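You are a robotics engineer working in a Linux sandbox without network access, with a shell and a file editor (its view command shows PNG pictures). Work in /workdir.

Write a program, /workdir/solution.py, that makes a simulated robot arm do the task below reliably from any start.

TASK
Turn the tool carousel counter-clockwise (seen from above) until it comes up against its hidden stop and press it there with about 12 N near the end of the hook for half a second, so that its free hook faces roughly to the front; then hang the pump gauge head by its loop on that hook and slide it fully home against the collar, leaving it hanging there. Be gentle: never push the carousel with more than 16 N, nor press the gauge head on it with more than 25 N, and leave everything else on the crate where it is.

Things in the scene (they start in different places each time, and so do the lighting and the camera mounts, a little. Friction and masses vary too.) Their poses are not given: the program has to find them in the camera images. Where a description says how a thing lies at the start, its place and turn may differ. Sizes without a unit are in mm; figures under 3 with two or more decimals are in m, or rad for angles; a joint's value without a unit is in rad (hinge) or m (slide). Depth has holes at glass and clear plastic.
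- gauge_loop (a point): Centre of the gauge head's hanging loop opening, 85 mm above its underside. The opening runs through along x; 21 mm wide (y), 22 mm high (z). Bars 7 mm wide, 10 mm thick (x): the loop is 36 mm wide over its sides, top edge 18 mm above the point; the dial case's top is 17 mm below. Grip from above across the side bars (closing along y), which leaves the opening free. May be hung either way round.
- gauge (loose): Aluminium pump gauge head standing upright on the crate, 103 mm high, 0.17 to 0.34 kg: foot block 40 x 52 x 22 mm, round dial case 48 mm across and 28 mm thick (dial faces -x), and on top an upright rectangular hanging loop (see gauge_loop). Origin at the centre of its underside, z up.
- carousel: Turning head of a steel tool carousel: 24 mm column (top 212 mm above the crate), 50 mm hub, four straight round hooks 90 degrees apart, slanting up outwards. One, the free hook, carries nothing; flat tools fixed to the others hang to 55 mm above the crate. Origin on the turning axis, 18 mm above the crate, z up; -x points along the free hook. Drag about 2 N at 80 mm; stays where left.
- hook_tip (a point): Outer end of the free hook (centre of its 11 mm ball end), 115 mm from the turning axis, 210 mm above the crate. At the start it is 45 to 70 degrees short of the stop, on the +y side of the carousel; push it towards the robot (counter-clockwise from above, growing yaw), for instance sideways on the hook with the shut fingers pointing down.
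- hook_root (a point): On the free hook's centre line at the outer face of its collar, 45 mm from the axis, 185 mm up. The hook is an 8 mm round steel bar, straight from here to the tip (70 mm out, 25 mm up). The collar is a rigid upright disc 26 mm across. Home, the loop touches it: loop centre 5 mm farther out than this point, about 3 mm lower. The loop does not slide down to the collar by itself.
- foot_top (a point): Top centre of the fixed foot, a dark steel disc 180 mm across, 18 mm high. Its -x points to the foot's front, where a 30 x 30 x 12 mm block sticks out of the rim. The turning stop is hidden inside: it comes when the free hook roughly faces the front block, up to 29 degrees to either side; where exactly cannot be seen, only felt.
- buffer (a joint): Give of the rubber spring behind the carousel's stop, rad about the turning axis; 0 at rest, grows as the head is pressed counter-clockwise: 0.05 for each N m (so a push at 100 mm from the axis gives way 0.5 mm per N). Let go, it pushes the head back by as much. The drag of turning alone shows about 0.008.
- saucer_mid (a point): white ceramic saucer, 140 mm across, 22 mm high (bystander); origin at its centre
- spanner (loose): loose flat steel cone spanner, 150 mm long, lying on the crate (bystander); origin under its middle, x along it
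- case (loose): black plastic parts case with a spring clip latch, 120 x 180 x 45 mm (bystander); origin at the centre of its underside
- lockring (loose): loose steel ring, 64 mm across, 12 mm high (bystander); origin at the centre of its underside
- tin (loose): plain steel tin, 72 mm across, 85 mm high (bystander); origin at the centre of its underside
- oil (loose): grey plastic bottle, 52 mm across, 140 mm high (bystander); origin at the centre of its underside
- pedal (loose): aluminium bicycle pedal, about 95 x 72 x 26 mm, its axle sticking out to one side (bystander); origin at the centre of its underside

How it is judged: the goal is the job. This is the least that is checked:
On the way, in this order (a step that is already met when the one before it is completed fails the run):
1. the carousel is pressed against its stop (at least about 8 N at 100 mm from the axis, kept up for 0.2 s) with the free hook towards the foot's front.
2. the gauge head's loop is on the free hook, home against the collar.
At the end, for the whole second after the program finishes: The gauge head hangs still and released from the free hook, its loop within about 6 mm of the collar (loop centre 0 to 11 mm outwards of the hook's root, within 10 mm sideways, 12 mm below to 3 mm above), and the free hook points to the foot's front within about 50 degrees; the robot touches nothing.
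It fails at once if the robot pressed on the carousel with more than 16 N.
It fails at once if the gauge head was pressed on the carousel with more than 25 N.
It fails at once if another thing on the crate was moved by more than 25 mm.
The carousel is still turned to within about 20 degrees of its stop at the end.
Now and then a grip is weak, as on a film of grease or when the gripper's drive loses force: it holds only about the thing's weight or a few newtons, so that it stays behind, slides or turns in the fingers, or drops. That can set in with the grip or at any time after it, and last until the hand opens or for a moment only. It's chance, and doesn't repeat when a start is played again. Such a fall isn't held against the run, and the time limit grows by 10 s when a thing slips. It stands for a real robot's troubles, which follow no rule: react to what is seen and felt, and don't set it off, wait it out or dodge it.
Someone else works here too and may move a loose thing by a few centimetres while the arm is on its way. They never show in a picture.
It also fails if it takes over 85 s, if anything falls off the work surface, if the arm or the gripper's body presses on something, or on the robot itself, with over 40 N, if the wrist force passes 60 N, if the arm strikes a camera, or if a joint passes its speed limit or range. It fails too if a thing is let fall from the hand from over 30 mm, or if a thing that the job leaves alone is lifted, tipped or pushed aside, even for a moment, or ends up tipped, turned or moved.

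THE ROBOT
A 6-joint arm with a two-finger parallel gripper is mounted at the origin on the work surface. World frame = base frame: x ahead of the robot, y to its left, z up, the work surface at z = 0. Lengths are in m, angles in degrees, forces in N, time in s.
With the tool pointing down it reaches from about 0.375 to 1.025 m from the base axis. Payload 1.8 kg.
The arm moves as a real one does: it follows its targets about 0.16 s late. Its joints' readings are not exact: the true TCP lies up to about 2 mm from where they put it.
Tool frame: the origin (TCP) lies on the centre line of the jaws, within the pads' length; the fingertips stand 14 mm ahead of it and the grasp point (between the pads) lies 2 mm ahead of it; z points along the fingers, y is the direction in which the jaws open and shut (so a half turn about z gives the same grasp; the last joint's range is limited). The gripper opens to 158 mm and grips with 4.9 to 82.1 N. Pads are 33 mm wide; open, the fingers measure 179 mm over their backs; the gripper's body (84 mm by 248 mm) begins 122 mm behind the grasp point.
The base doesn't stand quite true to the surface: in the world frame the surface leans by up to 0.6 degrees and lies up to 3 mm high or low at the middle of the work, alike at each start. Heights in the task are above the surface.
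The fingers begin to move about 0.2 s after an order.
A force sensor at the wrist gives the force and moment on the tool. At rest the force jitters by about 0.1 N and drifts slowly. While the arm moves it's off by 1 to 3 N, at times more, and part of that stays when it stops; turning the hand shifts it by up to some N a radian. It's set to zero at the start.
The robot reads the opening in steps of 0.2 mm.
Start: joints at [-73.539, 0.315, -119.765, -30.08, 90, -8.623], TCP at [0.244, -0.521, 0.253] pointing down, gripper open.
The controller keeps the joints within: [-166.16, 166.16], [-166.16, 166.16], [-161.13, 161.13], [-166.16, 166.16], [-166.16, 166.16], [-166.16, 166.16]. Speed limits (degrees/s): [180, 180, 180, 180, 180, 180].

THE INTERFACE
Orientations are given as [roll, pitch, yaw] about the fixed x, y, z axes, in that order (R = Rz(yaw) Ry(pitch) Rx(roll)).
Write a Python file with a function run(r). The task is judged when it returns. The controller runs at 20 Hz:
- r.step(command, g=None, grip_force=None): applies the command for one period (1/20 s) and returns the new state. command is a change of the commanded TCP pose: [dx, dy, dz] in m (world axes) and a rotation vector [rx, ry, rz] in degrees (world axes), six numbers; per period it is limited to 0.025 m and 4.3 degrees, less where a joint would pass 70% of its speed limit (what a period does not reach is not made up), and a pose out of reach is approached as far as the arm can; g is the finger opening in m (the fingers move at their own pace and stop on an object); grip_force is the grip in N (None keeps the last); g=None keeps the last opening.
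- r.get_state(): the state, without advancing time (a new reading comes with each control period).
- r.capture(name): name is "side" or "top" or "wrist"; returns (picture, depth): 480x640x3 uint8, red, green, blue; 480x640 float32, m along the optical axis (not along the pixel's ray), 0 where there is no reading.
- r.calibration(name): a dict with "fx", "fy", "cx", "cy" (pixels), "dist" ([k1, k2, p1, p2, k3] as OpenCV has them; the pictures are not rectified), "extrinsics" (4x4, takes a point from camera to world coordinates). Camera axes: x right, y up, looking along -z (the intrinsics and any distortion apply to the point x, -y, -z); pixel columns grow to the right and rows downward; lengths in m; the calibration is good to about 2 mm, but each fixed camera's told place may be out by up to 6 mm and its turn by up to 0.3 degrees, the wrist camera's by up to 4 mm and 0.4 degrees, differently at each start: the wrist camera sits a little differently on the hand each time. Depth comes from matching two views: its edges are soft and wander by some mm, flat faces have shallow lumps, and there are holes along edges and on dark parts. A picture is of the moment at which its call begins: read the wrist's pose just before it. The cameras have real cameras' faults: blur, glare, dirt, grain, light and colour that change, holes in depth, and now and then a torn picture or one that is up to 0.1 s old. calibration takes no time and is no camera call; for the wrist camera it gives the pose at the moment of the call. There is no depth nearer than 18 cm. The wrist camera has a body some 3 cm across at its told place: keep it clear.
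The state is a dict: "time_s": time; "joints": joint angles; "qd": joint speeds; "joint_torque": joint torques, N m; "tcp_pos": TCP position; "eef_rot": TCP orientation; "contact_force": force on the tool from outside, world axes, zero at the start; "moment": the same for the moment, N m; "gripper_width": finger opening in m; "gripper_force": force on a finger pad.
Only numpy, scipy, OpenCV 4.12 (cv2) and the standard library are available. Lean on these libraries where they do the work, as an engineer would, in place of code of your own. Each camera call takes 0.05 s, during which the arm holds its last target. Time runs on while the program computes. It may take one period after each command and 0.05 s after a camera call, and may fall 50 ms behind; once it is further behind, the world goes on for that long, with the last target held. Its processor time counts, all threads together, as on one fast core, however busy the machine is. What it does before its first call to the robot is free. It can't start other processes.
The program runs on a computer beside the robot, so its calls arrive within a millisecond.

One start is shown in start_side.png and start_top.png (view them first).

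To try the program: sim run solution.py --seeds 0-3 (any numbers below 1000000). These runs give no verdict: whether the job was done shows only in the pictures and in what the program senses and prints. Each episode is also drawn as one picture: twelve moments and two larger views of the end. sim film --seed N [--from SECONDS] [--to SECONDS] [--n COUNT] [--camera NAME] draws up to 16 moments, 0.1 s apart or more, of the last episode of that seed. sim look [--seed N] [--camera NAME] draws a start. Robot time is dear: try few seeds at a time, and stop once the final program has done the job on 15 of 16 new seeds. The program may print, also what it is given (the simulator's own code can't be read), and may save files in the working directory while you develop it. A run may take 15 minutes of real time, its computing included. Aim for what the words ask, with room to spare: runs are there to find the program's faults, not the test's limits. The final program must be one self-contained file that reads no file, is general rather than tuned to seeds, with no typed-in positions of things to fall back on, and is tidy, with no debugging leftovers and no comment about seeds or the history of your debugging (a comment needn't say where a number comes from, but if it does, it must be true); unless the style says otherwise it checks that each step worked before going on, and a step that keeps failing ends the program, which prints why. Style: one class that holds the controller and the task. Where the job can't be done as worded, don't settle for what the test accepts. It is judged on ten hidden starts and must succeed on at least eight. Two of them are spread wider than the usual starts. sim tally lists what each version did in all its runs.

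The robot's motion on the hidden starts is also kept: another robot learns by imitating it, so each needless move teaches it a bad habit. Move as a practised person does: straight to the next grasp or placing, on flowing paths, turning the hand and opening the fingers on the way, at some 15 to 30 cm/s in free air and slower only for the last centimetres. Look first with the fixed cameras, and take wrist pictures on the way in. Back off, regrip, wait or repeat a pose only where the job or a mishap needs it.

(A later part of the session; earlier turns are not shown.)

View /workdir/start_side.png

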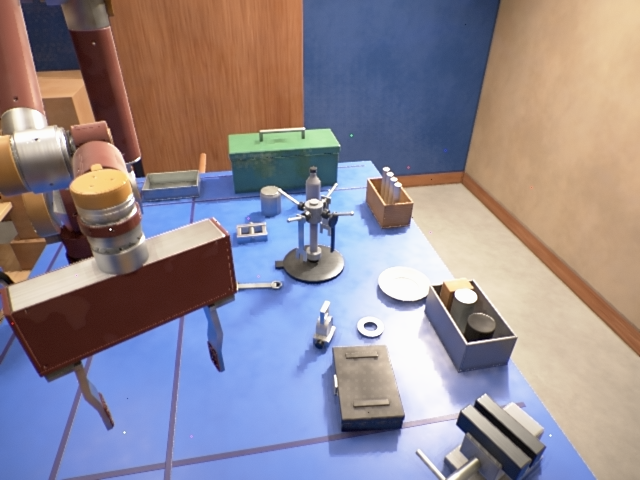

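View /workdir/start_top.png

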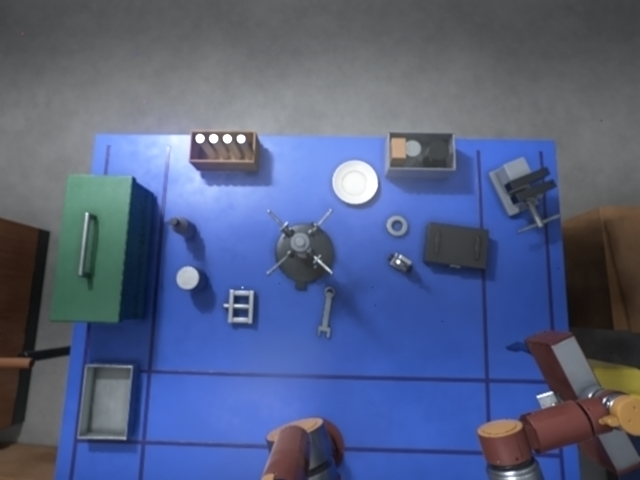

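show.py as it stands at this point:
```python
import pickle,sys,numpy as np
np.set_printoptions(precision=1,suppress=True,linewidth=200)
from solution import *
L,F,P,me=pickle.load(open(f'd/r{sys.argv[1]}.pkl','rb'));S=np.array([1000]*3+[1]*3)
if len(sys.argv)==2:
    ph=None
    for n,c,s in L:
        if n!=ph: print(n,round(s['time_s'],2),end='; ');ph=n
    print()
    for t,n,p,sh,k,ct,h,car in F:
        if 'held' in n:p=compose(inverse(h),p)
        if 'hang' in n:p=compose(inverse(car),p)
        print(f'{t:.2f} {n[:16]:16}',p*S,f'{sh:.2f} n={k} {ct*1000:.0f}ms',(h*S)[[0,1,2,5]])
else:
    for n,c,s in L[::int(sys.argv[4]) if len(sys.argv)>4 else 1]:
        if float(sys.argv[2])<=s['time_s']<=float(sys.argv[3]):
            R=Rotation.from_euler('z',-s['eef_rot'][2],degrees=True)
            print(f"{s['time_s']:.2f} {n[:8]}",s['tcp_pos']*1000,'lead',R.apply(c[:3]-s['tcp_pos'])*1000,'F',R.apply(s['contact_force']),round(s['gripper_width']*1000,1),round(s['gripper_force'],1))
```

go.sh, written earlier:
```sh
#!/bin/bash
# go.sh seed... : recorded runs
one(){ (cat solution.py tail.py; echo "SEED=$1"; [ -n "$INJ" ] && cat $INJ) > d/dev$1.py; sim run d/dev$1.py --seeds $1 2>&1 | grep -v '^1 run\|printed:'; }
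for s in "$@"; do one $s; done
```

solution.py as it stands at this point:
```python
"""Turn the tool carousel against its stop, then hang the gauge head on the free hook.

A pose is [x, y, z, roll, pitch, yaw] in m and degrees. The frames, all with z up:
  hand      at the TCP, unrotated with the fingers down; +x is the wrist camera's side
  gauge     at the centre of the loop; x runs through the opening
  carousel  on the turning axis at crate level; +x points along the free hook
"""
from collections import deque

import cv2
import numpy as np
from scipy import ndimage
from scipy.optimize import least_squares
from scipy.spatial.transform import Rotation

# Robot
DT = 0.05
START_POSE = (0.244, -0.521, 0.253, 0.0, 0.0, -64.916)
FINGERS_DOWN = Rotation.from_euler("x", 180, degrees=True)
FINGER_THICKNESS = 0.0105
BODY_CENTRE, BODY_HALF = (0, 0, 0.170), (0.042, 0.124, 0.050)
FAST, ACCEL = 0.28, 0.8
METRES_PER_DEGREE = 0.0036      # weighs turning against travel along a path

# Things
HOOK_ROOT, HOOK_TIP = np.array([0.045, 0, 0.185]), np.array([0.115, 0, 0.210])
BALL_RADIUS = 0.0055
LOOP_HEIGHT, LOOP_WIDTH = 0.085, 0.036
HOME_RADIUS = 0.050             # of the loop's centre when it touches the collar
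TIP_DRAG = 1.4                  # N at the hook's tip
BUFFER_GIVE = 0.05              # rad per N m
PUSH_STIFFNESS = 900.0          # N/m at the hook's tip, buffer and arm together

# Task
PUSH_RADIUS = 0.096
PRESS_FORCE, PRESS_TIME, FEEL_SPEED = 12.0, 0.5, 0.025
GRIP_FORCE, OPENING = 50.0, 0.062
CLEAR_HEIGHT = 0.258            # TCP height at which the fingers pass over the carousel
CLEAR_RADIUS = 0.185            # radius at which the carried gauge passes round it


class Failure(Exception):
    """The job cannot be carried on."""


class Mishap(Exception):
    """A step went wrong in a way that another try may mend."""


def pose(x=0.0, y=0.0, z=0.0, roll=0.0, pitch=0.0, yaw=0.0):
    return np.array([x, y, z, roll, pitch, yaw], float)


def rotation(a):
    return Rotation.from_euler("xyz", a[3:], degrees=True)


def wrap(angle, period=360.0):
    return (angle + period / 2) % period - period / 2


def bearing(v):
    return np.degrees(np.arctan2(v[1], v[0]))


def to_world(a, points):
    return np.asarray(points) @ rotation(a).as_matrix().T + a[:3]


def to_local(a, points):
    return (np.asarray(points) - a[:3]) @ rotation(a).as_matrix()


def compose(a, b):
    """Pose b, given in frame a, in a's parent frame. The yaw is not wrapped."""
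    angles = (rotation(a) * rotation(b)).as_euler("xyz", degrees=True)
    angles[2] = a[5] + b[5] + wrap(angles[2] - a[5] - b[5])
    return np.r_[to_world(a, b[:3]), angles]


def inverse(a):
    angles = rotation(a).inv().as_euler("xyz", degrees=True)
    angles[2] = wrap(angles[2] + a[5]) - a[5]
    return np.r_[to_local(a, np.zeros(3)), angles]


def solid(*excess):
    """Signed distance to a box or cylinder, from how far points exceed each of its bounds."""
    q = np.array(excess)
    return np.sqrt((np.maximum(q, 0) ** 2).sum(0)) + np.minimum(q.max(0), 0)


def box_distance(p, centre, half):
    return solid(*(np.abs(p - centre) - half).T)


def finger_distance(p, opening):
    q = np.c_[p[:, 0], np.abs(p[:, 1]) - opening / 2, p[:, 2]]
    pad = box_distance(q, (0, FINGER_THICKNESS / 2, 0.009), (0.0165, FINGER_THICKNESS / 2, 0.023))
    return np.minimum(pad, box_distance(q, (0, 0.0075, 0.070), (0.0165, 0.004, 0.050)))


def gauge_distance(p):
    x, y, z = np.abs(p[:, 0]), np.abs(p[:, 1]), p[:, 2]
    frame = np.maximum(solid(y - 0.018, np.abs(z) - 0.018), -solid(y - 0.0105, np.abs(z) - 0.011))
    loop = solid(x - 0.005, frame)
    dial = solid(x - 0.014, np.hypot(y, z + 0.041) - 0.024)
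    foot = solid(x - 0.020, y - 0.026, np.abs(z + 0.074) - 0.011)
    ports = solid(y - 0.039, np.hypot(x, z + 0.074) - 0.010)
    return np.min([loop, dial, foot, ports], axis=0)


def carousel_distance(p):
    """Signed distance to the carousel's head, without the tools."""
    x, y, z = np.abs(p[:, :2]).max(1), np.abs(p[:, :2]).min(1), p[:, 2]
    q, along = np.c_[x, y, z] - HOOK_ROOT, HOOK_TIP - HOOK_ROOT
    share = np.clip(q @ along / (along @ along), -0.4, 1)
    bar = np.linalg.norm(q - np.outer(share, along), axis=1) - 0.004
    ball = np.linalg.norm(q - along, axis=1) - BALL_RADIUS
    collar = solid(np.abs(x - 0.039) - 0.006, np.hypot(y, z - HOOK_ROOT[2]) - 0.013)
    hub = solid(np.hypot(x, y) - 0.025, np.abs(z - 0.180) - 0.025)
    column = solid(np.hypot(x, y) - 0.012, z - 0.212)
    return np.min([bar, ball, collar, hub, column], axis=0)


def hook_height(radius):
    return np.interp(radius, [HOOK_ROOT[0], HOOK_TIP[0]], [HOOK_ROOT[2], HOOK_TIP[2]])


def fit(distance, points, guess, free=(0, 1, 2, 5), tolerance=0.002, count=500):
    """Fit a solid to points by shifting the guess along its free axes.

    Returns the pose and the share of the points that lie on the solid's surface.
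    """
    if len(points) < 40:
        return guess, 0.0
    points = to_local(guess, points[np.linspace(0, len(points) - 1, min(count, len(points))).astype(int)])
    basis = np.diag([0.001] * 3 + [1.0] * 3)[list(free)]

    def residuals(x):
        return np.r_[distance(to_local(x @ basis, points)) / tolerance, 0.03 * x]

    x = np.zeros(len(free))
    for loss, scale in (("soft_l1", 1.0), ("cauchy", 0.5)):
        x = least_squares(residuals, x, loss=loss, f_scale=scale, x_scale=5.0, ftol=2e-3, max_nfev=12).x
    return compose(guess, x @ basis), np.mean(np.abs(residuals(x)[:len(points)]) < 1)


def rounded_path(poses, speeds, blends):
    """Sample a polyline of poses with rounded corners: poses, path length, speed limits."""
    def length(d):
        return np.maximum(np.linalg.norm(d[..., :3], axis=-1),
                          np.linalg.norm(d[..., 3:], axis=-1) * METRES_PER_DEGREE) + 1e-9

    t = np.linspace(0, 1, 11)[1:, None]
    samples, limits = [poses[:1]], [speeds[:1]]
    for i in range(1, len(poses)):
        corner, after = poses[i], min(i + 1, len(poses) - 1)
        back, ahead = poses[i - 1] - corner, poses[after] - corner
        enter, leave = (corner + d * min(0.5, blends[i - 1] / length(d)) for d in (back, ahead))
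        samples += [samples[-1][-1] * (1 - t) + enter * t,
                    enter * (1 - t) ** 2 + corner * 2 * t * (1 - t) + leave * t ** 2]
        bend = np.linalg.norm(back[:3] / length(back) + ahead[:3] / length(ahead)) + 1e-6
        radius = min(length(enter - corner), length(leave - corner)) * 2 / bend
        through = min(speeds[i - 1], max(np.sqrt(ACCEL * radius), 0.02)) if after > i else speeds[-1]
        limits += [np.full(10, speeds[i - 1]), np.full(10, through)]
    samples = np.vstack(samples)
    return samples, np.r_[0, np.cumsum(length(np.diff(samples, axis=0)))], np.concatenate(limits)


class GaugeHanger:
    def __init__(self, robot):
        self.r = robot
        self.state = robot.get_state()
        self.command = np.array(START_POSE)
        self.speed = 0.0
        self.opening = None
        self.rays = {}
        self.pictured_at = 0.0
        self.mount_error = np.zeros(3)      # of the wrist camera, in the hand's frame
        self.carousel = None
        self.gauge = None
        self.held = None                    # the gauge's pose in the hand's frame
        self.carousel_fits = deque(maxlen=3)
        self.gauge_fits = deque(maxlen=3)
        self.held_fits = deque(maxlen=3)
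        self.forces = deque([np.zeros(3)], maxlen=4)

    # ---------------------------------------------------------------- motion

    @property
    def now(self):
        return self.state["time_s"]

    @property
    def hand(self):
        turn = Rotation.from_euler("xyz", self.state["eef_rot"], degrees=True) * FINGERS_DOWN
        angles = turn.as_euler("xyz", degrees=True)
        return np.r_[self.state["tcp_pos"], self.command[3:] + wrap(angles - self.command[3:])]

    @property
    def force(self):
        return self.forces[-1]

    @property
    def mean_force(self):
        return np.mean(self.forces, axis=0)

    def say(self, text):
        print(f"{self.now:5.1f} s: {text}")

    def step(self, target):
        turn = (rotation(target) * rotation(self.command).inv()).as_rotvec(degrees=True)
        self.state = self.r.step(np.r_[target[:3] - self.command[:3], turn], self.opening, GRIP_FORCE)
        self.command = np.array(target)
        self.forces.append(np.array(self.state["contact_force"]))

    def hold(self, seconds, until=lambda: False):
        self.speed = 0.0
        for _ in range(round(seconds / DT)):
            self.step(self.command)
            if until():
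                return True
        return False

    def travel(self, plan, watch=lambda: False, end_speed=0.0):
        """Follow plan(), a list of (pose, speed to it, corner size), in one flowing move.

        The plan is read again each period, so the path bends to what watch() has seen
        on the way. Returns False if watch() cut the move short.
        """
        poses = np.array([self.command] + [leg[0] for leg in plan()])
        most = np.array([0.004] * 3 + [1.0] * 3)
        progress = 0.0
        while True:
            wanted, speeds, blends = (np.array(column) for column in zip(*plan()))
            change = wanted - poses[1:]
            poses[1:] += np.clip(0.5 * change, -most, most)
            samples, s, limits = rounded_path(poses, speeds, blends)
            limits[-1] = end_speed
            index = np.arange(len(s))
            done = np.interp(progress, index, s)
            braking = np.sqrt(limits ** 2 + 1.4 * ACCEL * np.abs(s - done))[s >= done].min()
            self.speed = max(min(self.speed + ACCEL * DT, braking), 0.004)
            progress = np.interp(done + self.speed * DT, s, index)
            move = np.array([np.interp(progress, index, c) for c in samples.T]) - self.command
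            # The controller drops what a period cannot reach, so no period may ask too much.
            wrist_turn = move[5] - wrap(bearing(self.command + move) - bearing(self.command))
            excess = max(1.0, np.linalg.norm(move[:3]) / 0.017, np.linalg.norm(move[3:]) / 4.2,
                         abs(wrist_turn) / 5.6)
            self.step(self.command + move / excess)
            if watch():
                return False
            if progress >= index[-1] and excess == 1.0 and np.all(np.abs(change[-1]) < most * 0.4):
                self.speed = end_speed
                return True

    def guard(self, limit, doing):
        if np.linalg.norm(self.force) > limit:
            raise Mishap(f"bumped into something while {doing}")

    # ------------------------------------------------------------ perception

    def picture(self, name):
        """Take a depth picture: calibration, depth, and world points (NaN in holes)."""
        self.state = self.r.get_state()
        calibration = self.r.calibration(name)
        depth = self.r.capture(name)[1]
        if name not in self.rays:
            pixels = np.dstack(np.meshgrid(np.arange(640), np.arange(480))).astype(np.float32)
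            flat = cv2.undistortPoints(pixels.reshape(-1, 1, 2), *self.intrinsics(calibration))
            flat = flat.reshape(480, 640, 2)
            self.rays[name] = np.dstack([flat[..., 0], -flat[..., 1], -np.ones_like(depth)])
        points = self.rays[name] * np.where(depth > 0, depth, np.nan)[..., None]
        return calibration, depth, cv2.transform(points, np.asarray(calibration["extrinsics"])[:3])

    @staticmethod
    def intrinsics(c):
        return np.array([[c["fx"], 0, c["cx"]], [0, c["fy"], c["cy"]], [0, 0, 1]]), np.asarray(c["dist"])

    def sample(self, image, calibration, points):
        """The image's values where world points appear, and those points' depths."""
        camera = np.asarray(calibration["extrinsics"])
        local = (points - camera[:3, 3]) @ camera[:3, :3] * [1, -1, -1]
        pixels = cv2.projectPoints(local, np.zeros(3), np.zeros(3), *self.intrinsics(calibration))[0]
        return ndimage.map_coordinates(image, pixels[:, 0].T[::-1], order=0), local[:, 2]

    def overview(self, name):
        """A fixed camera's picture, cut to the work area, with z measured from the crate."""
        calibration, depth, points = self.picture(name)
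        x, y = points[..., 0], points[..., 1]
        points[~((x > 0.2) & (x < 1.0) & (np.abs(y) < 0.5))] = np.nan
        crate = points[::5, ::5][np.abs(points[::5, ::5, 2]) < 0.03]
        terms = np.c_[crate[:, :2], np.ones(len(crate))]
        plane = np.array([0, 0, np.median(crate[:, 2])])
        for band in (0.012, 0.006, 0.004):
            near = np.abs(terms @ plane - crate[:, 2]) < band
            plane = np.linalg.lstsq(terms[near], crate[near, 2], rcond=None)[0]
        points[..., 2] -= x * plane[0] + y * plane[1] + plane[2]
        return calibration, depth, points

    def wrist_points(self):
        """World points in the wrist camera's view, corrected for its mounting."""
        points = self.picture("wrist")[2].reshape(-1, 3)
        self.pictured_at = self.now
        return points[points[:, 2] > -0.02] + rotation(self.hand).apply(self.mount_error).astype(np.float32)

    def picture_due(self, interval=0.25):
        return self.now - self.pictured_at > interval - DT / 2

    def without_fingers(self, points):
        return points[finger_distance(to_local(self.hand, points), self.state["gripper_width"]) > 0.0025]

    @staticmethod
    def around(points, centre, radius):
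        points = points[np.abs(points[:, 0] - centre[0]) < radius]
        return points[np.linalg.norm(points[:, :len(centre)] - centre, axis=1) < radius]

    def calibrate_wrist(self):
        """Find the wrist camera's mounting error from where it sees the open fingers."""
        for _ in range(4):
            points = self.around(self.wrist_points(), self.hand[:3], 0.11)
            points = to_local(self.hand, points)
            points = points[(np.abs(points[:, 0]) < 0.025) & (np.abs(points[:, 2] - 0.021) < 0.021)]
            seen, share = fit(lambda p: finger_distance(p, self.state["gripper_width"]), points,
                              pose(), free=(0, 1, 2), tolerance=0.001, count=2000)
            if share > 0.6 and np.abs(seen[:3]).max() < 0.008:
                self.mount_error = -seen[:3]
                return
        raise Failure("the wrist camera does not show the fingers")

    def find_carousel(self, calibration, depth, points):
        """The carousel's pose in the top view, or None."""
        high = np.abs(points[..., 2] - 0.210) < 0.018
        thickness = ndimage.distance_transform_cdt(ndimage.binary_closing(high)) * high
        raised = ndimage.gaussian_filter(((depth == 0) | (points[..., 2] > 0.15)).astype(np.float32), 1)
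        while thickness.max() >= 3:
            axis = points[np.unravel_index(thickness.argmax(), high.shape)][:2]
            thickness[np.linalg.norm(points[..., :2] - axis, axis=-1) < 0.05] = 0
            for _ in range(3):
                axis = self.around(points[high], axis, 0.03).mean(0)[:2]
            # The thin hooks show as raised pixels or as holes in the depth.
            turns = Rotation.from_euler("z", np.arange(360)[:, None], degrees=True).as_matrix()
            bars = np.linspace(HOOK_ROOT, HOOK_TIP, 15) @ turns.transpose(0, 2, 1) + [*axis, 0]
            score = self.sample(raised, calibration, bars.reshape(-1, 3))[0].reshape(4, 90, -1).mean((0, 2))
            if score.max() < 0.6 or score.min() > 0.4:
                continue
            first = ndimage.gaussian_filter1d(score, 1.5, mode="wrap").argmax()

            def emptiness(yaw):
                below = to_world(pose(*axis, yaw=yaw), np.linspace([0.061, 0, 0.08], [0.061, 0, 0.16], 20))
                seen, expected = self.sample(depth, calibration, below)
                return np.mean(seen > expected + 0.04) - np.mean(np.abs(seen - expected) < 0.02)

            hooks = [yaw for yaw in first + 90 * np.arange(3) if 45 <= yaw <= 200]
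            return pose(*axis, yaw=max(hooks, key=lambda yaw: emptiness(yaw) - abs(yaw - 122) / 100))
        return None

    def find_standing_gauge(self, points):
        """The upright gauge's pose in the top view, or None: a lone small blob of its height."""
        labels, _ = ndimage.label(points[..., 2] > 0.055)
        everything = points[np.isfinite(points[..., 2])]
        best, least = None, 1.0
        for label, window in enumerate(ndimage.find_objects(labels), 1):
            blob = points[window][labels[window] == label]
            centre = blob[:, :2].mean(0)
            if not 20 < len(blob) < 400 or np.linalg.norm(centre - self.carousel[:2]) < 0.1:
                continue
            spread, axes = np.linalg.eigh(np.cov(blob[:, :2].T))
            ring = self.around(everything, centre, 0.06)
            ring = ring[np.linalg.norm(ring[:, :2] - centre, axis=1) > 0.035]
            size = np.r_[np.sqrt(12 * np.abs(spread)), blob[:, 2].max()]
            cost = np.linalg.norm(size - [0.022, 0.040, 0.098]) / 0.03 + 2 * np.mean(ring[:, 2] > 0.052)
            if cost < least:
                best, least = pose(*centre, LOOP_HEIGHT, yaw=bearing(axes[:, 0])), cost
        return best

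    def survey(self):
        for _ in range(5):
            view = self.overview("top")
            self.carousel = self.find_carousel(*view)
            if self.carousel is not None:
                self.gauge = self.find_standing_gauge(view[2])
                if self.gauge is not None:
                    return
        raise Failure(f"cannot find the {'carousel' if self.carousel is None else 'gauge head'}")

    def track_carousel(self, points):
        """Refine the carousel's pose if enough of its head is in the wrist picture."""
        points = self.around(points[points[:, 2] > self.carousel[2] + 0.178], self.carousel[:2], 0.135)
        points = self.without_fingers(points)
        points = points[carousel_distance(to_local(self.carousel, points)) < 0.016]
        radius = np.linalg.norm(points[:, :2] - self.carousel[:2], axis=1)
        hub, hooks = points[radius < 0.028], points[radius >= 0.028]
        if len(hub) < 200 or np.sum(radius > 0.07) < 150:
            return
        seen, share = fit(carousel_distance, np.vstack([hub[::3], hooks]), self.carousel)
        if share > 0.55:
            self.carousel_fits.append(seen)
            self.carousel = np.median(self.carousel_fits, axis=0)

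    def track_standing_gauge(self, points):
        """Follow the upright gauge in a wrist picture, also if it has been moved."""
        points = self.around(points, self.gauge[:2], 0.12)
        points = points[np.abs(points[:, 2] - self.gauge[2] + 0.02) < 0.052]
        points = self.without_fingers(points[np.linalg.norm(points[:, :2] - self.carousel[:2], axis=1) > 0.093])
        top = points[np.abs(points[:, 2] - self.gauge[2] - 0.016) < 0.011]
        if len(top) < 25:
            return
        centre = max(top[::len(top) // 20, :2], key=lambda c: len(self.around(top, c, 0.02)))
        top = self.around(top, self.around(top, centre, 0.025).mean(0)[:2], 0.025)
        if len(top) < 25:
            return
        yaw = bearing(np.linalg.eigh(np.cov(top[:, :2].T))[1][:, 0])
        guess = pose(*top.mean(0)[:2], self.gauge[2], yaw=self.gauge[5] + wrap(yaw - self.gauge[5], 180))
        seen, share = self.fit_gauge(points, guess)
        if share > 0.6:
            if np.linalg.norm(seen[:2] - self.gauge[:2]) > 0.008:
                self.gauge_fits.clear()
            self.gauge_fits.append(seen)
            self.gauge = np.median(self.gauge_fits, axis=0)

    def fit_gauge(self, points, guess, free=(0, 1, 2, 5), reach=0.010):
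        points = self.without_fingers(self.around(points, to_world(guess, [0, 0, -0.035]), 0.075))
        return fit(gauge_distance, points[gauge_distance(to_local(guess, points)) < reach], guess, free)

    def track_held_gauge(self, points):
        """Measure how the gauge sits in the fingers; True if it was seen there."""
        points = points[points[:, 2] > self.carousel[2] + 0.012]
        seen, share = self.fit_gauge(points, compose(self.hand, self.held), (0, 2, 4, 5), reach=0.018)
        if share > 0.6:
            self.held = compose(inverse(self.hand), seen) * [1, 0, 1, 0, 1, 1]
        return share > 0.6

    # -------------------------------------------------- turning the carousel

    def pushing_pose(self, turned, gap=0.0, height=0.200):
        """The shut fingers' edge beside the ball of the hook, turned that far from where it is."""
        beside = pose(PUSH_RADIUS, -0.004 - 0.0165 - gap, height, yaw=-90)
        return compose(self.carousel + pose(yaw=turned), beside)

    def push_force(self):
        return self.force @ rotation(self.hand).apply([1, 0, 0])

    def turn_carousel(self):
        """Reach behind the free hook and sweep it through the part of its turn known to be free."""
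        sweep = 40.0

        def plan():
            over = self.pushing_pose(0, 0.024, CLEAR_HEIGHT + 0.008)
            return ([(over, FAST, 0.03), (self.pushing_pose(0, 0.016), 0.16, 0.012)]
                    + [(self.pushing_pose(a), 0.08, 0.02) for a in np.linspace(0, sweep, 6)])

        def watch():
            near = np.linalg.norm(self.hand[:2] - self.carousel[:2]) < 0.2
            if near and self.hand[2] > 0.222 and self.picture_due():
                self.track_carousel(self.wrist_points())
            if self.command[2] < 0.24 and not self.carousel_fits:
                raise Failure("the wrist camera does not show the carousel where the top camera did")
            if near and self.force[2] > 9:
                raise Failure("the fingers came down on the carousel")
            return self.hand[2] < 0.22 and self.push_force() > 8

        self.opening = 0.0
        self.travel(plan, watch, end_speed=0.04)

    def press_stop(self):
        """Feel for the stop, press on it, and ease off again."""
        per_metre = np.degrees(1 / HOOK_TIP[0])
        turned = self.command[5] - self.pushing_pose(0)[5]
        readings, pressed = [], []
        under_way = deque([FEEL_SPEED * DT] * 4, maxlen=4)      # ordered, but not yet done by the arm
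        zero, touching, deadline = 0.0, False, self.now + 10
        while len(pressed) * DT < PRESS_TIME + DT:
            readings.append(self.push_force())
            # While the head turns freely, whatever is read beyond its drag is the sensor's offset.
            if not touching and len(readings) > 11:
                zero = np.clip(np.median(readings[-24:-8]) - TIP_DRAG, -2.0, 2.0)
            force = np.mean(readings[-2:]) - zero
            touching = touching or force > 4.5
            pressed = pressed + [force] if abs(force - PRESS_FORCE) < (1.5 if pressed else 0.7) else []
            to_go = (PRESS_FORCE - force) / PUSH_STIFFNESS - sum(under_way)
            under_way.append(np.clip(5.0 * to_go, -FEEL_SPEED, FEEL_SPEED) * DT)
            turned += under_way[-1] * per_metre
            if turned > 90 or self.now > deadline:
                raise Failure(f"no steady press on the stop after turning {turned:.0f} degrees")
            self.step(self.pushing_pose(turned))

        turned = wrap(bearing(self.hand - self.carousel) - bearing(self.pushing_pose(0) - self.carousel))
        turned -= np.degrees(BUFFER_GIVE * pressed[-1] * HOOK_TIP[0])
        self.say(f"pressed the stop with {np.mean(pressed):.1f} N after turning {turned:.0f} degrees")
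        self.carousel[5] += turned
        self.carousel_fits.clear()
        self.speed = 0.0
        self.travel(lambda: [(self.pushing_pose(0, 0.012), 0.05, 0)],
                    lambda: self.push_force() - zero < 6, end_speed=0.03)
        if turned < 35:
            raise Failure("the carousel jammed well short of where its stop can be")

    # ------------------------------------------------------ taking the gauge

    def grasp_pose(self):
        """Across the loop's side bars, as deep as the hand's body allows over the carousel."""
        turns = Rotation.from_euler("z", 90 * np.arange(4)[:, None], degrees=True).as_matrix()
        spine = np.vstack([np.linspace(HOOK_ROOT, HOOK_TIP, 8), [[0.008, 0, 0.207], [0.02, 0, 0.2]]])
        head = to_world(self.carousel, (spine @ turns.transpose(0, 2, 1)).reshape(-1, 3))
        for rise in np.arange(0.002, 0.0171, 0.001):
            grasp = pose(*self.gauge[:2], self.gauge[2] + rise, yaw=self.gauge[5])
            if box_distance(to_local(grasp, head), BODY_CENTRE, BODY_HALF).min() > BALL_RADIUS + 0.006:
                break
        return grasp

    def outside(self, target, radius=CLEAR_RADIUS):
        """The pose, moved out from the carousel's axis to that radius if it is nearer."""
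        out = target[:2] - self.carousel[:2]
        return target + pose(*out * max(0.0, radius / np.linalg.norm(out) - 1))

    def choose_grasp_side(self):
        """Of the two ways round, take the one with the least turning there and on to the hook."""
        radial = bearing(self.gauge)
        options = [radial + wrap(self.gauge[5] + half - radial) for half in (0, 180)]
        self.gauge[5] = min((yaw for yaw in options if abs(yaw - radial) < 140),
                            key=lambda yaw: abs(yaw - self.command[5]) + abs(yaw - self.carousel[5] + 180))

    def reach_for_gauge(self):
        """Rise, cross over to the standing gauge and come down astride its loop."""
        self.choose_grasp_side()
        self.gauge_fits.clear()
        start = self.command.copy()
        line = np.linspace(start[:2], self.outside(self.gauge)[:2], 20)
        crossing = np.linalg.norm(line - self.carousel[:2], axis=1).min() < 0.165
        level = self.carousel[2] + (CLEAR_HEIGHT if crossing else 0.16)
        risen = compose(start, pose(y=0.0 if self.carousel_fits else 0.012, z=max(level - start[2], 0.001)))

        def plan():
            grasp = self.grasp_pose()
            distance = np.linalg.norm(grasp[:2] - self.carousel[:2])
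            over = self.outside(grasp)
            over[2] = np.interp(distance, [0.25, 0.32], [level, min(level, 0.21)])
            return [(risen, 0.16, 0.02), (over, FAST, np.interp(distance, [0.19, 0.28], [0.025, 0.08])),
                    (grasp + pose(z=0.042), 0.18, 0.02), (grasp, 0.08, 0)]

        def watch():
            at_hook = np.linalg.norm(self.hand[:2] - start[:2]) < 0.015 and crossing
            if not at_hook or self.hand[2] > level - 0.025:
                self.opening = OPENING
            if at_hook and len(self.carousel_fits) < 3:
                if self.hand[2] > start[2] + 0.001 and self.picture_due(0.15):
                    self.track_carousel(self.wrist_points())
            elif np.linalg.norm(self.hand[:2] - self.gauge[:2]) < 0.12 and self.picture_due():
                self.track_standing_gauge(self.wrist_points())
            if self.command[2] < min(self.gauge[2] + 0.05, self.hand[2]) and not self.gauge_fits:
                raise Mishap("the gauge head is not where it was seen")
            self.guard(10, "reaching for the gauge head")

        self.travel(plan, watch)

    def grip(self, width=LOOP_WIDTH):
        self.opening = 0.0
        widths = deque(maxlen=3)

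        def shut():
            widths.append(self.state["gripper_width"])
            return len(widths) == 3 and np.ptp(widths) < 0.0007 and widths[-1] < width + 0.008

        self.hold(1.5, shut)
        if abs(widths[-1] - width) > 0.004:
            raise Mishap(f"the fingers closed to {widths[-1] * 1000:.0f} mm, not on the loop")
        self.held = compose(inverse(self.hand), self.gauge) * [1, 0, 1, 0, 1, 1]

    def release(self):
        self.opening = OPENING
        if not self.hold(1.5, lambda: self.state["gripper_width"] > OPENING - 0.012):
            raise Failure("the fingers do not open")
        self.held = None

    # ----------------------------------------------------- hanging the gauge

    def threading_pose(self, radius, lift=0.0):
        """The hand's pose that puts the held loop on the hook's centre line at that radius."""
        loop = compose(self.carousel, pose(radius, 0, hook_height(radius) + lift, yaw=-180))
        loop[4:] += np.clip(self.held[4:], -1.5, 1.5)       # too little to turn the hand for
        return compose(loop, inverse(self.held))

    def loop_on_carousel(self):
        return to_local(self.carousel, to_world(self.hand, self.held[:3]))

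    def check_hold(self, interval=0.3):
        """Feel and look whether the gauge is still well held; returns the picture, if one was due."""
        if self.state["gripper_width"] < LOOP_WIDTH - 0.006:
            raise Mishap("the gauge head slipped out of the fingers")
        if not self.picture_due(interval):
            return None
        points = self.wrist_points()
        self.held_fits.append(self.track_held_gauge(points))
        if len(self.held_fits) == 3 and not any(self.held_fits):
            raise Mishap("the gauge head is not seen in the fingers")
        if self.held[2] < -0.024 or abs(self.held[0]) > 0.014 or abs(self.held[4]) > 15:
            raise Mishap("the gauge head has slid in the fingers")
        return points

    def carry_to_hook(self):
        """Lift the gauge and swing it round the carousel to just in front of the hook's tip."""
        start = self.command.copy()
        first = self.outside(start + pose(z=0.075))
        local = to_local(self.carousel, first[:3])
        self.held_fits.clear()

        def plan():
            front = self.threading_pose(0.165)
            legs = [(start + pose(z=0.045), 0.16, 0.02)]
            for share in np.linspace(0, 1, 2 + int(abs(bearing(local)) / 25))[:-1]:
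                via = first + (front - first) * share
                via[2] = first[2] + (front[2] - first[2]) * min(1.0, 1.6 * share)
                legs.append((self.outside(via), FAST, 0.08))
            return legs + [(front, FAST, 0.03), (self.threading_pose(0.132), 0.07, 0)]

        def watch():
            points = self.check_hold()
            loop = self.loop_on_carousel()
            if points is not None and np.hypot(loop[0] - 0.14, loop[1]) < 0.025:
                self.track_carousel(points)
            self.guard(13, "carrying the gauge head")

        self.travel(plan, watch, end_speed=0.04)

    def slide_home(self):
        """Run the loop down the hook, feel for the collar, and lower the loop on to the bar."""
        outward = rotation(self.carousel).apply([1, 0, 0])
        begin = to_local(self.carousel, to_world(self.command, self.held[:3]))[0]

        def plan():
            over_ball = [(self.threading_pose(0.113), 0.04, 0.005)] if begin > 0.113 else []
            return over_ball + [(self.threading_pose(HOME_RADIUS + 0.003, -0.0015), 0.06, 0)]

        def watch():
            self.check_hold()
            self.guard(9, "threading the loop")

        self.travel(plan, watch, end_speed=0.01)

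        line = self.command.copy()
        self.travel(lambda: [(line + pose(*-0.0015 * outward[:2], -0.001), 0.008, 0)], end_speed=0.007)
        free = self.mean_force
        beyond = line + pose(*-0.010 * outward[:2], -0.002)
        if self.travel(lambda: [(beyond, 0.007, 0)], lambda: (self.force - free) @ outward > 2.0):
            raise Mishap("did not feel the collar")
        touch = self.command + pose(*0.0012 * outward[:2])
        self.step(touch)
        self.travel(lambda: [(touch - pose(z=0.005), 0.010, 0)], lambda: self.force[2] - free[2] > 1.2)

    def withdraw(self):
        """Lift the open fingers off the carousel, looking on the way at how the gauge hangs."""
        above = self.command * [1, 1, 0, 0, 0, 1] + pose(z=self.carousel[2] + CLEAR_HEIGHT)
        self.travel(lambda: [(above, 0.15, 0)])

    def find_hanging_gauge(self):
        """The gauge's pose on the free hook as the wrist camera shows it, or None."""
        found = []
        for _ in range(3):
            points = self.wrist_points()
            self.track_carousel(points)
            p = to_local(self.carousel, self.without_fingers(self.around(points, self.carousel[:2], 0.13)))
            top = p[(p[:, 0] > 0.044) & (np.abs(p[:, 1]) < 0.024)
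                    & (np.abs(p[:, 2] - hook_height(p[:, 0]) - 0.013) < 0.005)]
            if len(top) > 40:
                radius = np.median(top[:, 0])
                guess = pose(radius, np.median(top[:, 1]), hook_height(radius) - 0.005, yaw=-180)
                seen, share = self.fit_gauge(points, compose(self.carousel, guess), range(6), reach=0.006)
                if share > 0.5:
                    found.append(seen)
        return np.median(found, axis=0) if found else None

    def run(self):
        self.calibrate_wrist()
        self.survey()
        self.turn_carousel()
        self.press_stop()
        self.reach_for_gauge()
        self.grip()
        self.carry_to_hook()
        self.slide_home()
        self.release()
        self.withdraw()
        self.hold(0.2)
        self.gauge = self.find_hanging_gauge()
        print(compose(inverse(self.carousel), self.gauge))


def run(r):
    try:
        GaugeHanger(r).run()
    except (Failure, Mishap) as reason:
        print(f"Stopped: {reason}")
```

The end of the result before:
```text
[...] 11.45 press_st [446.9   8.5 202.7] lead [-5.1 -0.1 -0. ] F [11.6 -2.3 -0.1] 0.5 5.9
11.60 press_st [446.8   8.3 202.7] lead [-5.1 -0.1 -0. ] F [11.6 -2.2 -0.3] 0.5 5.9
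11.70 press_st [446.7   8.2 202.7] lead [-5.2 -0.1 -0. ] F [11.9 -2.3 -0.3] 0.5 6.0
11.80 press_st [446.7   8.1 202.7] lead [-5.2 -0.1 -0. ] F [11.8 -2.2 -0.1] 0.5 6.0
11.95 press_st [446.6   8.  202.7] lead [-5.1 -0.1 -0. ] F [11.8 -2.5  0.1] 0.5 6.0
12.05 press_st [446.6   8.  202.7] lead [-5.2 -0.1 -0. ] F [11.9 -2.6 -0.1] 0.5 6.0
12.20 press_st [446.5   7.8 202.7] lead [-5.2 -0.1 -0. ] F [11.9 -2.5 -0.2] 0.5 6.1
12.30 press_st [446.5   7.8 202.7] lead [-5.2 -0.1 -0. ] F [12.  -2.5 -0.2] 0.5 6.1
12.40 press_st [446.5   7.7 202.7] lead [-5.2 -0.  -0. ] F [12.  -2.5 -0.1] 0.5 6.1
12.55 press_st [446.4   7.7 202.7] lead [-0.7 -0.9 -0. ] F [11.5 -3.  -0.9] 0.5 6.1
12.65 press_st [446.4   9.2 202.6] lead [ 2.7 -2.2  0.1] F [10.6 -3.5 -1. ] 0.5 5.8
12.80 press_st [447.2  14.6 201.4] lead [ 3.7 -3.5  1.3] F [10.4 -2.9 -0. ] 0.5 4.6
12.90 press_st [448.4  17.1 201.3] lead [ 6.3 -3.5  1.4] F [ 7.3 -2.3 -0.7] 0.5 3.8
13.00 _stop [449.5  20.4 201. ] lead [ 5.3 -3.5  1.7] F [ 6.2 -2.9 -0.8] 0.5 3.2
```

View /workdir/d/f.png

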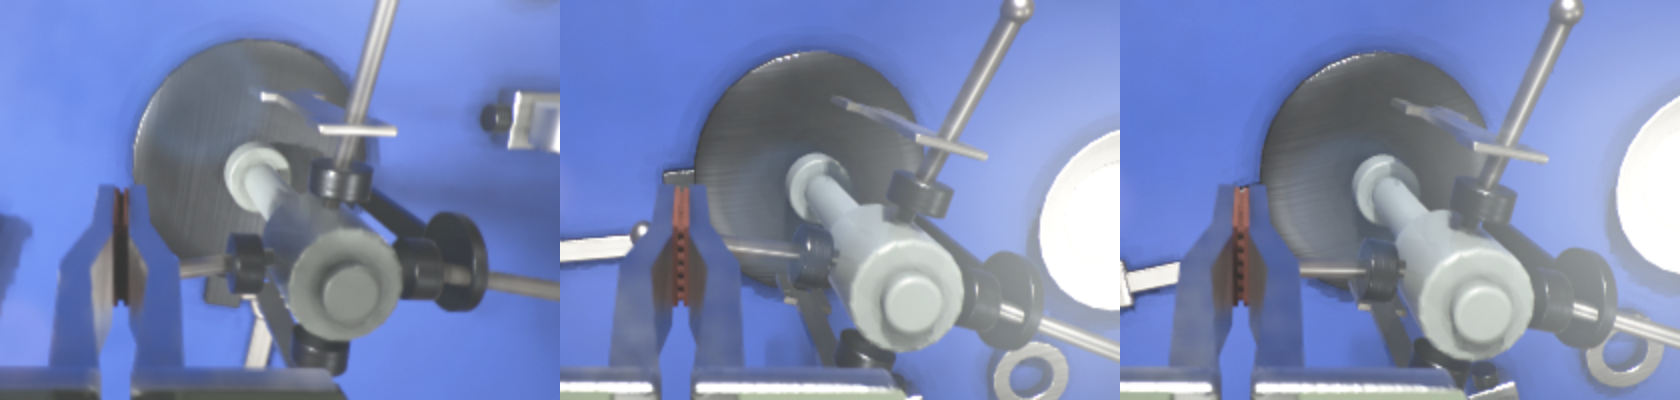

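```bash
cd /workdir; python3 - <<'E'
s=open('solution.py').read()
def rep(a,b):
    global s
    assert a in s,a
    s=s.replace(a,b)
def between(a,b,new):
    global s
    i=s.index(a);j=s.index(b,i) if b else len(s);s=s[:i]+new+s[j:]
rep("fingers' edge beside","fingers' back beside")
rep("pose(PUSH_RADIUS, -0.004 - 0.0165 - gap, height, yaw=-90)","pose(HOOK_TIP[0] - 0.002, -BALL_RADIUS - FINGER_THICKNESS - gap, height, yaw=-180)")
rep("height=0.200","height=0.204");rep("rotation(self.hand).apply([1, 0, 0])","rotation(self.hand).apply([0, 1, 0])")
rep("PUSH_RADIUS = 0.096\n","");rep("0.5, 0.025","0.5, 0.035")
rep("BUFFER_GIVE = 0.05              # rad per N m\n","")
rep("PUSH_STIFFNESS = 900.0          # N/m at the hook's tip, buffer and arm together","PUSH_STIFFNESS = 420.0          # N/m at the hook's tip: buffer, contact and arm together")
rep("        progress = 0.0\n","        progress, period = 0.0, DT\n")
rep("done + self.speed * DT","done + self.speed * period");rep("/ 0.017,","/ 0.021,")
rep("""            self.step(self.command + move / excess)
            if watch():
                return False
""","""            self.step(self.command + move / excess)
            pictured_at = self.pictured_at
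            if watch():
                return False
            period = DT if pictured_at == self.pictured_at else 2 * DT
""")
rep("if near and self.hand[2] > 0.222 and self.picture_due():","if near and self.hand[2] > 0.222 and len(self.carousel_fits) < 3 and self.picture_due(0.3):")
rep("self.carousel[:2]) < 0.2\n","self.carousel[:2]) < 0.16\n")
rep("(self.pushing_pose(a), 0.08, 0.02)","(self.pushing_pose(a), 0.14 if a else 0.07, 0.02)")
rep("self.travel(plan, watch, end_speed=0.04)\n\n    def press","self.travel(plan, watch, end_speed=0.07)\n\n    def press")
between('    def press_stop','    # ------------------------------------------------------ taking','''    def press_stop(self):
        """Feel for the stop, press on it, and ease off again."""
        turned = self.command[5] - self.pushing_pose(0)[5]
        yielded = np.zeros(3)
        deadline = self.now + 10

        def advance(speed):
            """Move along the arc, yielding a little across it so that friction does not build up."""
            nonlocal turned, yielded
            turned += np.degrees(speed * DT / HOOK_TIP[0])
            if turned > 98 or self.now > deadline:
                raise Failure(f"no steady press on the stop after turning {turned:.0f} degrees")
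            if self.push_force() > 4:
                yielded = np.clip(yielded + 0.001 * DT * self.hand_force * [1, 0, 1], -0.004, 0.004)
            self.step(compose(self.pushing_pose(turned), pose(*yielded)))

        readings, pressed = [], []
        under_way = deque([FEEL_SPEED * DT] * 4, maxlen=4)      # ordered, but not yet done by the arm
        zero, touching = 0.0, False
        while len(pressed) * DT < PRESS_TIME + DT:
            readings.append(self.hand_force)
            # While the head turns freely, whatever is read beyond its drag is the sensor's offset.
            if not touching and len(readings) > 13:
                zero = np.clip(np.median(readings[:-8], axis=0)[1] - TIP_DRAG, -2.0, 1.0)
            felt = np.mean(readings[-2:], axis=0) - [0, zero, 0]
            force = np.linalg.norm(felt)
            touching = touching or felt[1] > 4.5
            pressed = pressed + [force] if abs(force - PRESS_FORCE) < (1.5 if pressed else 0.8) else []
            to_go = (PRESS_FORCE - force) / PUSH_STIFFNESS - sum(under_way)
            under_way.append(np.clip(5.0 * to_go, -FEEL_SPEED, FEEL_SPEED) * DT)
            advance(under_way[-1] / DT)

        self.speed = 0.01
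        while self.push_force() - zero > 4.0 or self.speed < 0.05:
            self.speed = min(self.speed + 0.1 * DT, 0.06)
            advance(-self.speed)

        turned = wrap(bearing(self.hand - self.carousel) - bearing(self.pushing_pose(0) - self.carousel))
        turned -= np.degrees((self.push_force() - zero) / PUSH_STIFFNESS / HOOK_TIP[0])
        if turned < 35:
            raise Failure("the carousel jammed well short of where its stop can be")
        self.say(f"pressed the stop with {np.mean(pressed):.1f} N after turning {turned:.0f} degrees")
        self.carousel[5] += turned
        self.carousel_fits.clear()

''')
rep("        return self.force @ rotation(self.hand).apply([0, 1, 0])","        return self.hand_force[1]")
rep("""    @property
    def mean_force""","""    @property
    def hand_force(self):
        return rotation(self.hand).inv().apply(self.force)

    @property
    def mean_force""")
rep("""            if at_hook and len(self.carousel_fits) < 3:
                if self.hand[2] > start[2] + 0.001 and self.picture_due(0.15):
                    self.track_carousel(self.wrist_points())
            elif np.linalg.norm(self.hand[:2] - self.gauge[:2]) < 0.12 and self.picture_due():
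""","""                if not self.carousel_fits and self.picture_due():
                    self.track_carousel(self.wrist_points())
            if np.linalg.norm(self.hand[:2] - self.gauge[:2]) < 0.09 and self.picture_due():
""")
rep("start[:2]) < 0.015 and crossing","start[:2]) < 0.05 and crossing")
rep("y=0.0 if self.carousel_fits else 0.012","y=0.0 if self.carousel_fits else 0.008")
rep("""            loop = self.loop_on_carousel()
            if points is not None and np.hypot(loop[0] - 0.14, loop[1]) < 0.025:""","""            if points is not None and abs(bearing(self.loop_on_carousel())) < 50:""")
between("        line = self.command.copy()","    def withdraw",'''        line = self.command.copy()
        self.travel(lambda: [(line + pose(*-0.0015 * outward[:2], -0.001), 0.010, 0)], end_speed=0.008)
        free = self.mean_force
        beyond = line + pose(*-0.012 * outward[:2], -0.003)
        if self.travel(lambda: [(beyond, 0.008, 0)], lambda: (self.force - free) @ outward > 2.0):
            raise Mishap("did not feel the collar")
        self.speed = 0.0

''')
rep("HOME_RADIUS + 0.003, -0.0015","HOME_RADIUS + 0.003, -0.003")
rep("Run the loop down the hook, feel for the collar, and lower the loop on to the bar.","Run the loop down the hook until it is felt to touch the collar.")
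open('solution.py','w').write(s)
t=open('tail.py').read()
t+='''        out={}
        for n,c,st in LOG: out[n]=max(out.get(n,0),round(float(np.linalg.norm(st['contact_force'])),1))
        m=ME[0];print('maxF',' '.join(f'{k[:5]}={v}' for k,v in out.items()),'pad',round(max([2*st['gripper_force'] for n,c,st in LOG if n=='press_stop']+[0]),1),'elbow',round(min(st['joints'][2] for n,c,st in LOG)),'rmin',round(min(np.hypot(*st['tcp_pos'][:2]) for n,c,st in LOG),3),'car',np.round(m.carousel[[0,1,5]],2))
'''
open('tail.py','w').write(t)
E
./go.sh 0 6 5; python3 show.py 6 4 8.6 2; python3 - <<'E'
import pickle,numpy as np
from scipy.optimize import least_squares
S=[s for k in (0,6,5) for n,c,s in pickle.load(open(f'd/r{k}.pkl','rb'))[0]]
q=np.radians([s['joints'] for s in S]);p=np.array([s['tcp_pos'] for s in S])
r=p[:,0]*np.cos(q[:,0])+p[:,1]*np.sin(q[:,0]);l=-p[:,0]*np.sin(q[:,0])+p[:,1]*np.cos(q[:,0]);print(l.mean(),l.std())
for sg in(1,-1):
    A=np.c_[np.sin(q[:,1]),np.sin(q[:,1]+sg*q[:,2]),np.ones(len(q))];c=np.linalg.lstsq(A,r,rcond=None);print(c[0],c[1])
    A=np.c_[np.cos(q[:,1]),np.cos(q[:,1]+sg*q[:,2]),np.ones(len(q))];c=np.linalg.lstsq(A,p[:,2],rcond=None);print(c[0],c[1])
i=np.argmin(r);print(p[i],np.degrees(q[i]))
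E
```

```text
seed 0: ran (17.45 s, 0.15 s of it while the program computed)
  peaks (forces smoothed over 0.04 s; joint_speed as a share of its limit): {'wrist_N': 11.22, 'joint_speed': 0.4}
      8.3 s: pressed the stop with 11.7 N after turning 58 degrees
    [ 4.97896251e-02 -3.92828434e-04  1.81241754e-01 -2.97207056e-01
      1.90716286e+00 -1.79622395e+02]
    maxF turn_=5.4 advan=11.7 reach=5.8 grip=4.8 carry=7.6 slide=5.0 relea=6.7 withd=2.2 run=1.6 pad 0 elbow -132 rmin 0.489 car [  0.69  -0.   187.84]
seed 0 drawn, picture: /workdir/pics/film_16_0.png
seed 6: ran (17.95 s, 0.05 s of it while the program computed)
  peaks (forces smoothed over 0.04 s; joint_speed as a share of its limit): {'wrist_N': 12.48, 'joint_speed': 0.3}
      8.1 s: pressed the stop with 11.7 N after turning 56 degrees
    [ 4.96220322e-02 -1.80184510e-04  1.81352214e-01 -4.13171365e-01
      1.60609565e+00 -1.80174003e+02]
    maxF turn_=6.4 advan=13.0 reach=6.1 grip=7.2 carry=8.7 slide=3.7 relea=9.5 withd=3.5 run=2.1 pad 0 elbow -149 rmin 0.341 car [5.0000e-01 1.1000e-01 1.6903e+02]
seed 6 drawn, picture: /workdir/pics/film_17_6.png
seed 5: ran (18.47 s, 0.12 s of it while the program computed)
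  peaks (forces smoothed over 0.04 s; joint_speed as a share of its limit): {'wrist_N': 12.16, 'joint_speed': 0.39}
      9.2 s: pressed the stop with 11.7 N after turning 69 degrees
    [ 4.93881294e-02 -8.21516026e-04  1.81186871e-01 -1.36548555e+00
      2.85978102e+00 -1.80368155e+02]
    maxF turn_=5.5 advan=12.8 reach=5.0 grip=3.7 carry=7.6 slide=4.3 relea=8.3 withd=2.6 run=2.8 pad 0 elbow -136 rmin 0.457 car [6.3000e-01 5.0000e-02 1.5149e+02]
seed 5 drawn, picture: /workdir/pics/film_18_5.png
4.00 turn_car [428.  202.5 208.2] lead [  0.8 -11.7  -1.9] F [-1.   1.6 -1. ] 0.5 0.8
4.10 turn_car [422.2 197.3 208.4] lead [  0.5 -11.9  -2. ] F [-0.4  0.6 -0.9] 0.5 0.8
4.20 turn_car [416.6 191.7 208.5] lead [  0.3 -12.1  -2.1] F [-0.8  2.4 -0.8] 0.5 0.8
4.30 turn_car [411.5 185.8 208.6] lead [ -0.  -12.1  -2.2] F [-2.5  2.6  0.5] 0.5 0.8
4.40 advance [407.2 180.1 208.6] lead [ 0.1 -8.6 -2.2] F [-1.5  2.1 -0.7] 0.5 0.8
4.50 advance [404.7 176.8 208.6] lead [ 0.1 -7.9 -2.2] F [-1.2  0.6 -0.3] 0.5 0.8
4.60 advance [402.9 173.8 208.6] lead [ 0.  -7.9 -2.2] F [-1.7  0.9  0.4] 0.5 0.8
4.70 advance [401.1 170.8 208.7] lead [-0.1 -8.  -2.3] F [-2.2  1.3  1.3] 0.5 0.8
4.80 advance [399.5 167.9 208.7] lead [-0.2 -8.1 -2.3] F [-1.4  1.9  1. ] 0.5 0.8
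4.90 advance [397.9 164.8 208.7] lead [-0.3 -8.1 -2.3] F [-2.1  2.5 -0.1] 0.5 0.8
5.00 advance [396.4 161.6 208.7] lead [-0.4 -8.1 -2.3] F [-1.6  2.   0.6] 0.5 0.8
5.10 advance [395.1 158.3 208.6] lead [-0.6 -8.  -2.3] F [-1.   1.   0.1] 0.5 0.8
5.20 advance [393.8 155.1 208.6] lead [-0.7 -7.9 -2.2] F [-2.6  1.4 -0.1] 0.5 0.8
5.30 advance [392.6 151.7 208.6] lead [-0.9 -7.9 -2.2] F [-2.   2.  -0.3] 0.5 0.8
5.40 advance [391.6 148.4 208.6] lead [-1.  -7.8 -2.2] F [-1.4  1.1  0.3] 0.5 0.8
5.50 advance [390.6 145.1 208.5] lead [-1.1 -7.9 -2.2] F [-1.5  1.8  1.5] 0.5 1.1
5.60 advance [389.8 142.3 208.7] lead [-1.3 -8.4 -2.3] F [-2.1  2.5  1. ] 0.5 1.5
5.70 advance [389.  139.6 208.7] lead [-1.3 -9.1 -2.3] F [-2.3  4.6  0.8] 0.5 2.1
5.80 advance [388.4 137.  208.8] lead [-1.7 -9.8 -2.4] F [-2.1  5.3  0.1] 0.5 2.6
5.90 advance [387.6 134.2 208.8] lead [ -1.9 -10.5  -2.3] F [-0.3  6.7 -0.9] 0.5 3.1
6.00 advance [386.9 131.5 208.8] lead [ -2.  -11.1  -2.4] F [-0.2  7.8 -1.3] 0.5 3.7
6.10 advance [386.6 129.  208.9] lead [ -2.1 -11.   -2.6] F [-1.1  8.1  0.1] 0.5 4.2
6.20 advance [386.4 127.1 209. ] lead [ -2.4 -11.4  -2.7] F [-1.2  9.8  0.7] 0.5 4.6
6.30 advance [386.3 125.3 209.1] lead [ -2.6 -11.1  -2.8] F [-0.7  9.9  0.9] 0.5 5.0
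6.40 advance [386.1 124.2 209.1] lead [ -2.6 -10.9  -2.7] F [-0.6 10.9  0.5] 0.5 5.2
6.50 advance [385.9 123.3 209.1] lead [ -2.7 -10.9  -2.6] F [-0.2 10.9 -0. ] 0.4 5.3
6.60 advance [385.8 122.6 209.1] lead [ -2.7 -11.1  -2.7] F [-0.  10.5 -0.2] 0.4 5.5
6.70 advance [385.8 121.8 209.1] lead [ -2.8 -11.4  -2.7] F [-0.  11.7  0. ] 0.4 5.6
6.80 advance [385.8 121.1 209.2] lead [ -2.9 -11.   -2.8] F [ 0.1 11.6  1.2] 0.4 5.8
6.90 advance [385.8 120.9 209.2] lead [ -2.9 -10.7  -2.7] F [-0.2 11.7  1. ] 0.4 5.8
7.00 advance [385.8 120.7 209.2] lead [ -2.9 -11.   -2.7] F [-0.1 11.9  0.8] 0.4 5.9
7.10 advance [385.8 120.5 209.2] lead [ -2.9 -10.9  -2.6] F [ 0.1 12.1  0.4] 0.4 5.9
7.20 advance [385.7 120.4 209.2] lead [ -2.8 -10.8  -2.6] F [ 0.5 11.9  0. ] 0.4 5.9
7.30 advance [385.7 120.3 209.2] lead [ -2.8 -11.   -2.6] F [ 0.4 12.   0.5] 0.4 5.9
7.40 advance [385.8 120.1 209.2] lead [ -2.8 -10.2  -2.6] F [ 0.5 11.9  0.5] 0.4 5.9
7.50 advance [385.7 120.2 209.2] lead [-2.2 -8.1 -2.6] F [ 0.6 11.5 -0.6] 0.4 5.9
7.60 advance [385.5 120.5 209.1] lead [-1.3 -5.3 -2.5] F [ 2.  10.6 -3.2] 0.4 5.6
7.70 advance [384.5 122.6 208.4] lead [ 0.4 -3.3 -2.1] F [ 4.  10.4 -4.4] 0.5 5.1
7.80 advance [383.6 125.8 207.2] lead [ 2.5 -1.5 -1.4] F [0.1 8.9 1.9] 0.5 4.7
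7.90 advance [384.3 130.2 207. ] lead [ 2.9  0.2 -1.3] F [-1.7  7.4  5. ] 0.5 3.9
8.00 advance [385.3 134.9 207. ] lead [ 2.8  1.5 -0.7] F [-1.2  5.5  2.2] 0.5 3.0
8.10 advance [386.1 139.1 206.9] lead [ 3.1  3.3 -0.3] F [-1.2  2.5  0.9] 0.5 2.0
8.20 reach_fo [387.  143.2 207. ] lead [3.  2.9 4.6] F [ 1.   2.7 -3.1] 0.5 1.2
8.30 reach_fo [388.3 145.9 212.4] lead [ 2.1  2.4 14.3] F [-0.3  1.2 -3.5] 0.5 0.7
8.40 reach_fo [389.  147.9 224.7] lead [ 1.8  2.7 18.3] F [-1.2  1.1 -2. ] 0.5 0.2
8.50 reach_fo [391.2 148.9 241.1] lead [ 1.  -3.1 14.8] F [-0.8  1.1  0.6] 0.5 0.0
0.08716307862880684 0.0019689960869724056
[ 0.01349112 -0.29624457  0.31122337] [0.33876429]
[-1.07477404e-01  1.76085703e-05  3.18143529e-01] [1.31481304]
[0.44896166 0.4238066  0.19982096] [0.00235815]
[0.44678157 0.42508762 0.01929183] [0.00119901]
[0.33180886 0.07704382 0.21148511] [  -1.68056584  -34.52979161 -148.69396034  -24.07508998   90.1006516
   16.1708915 ]
```

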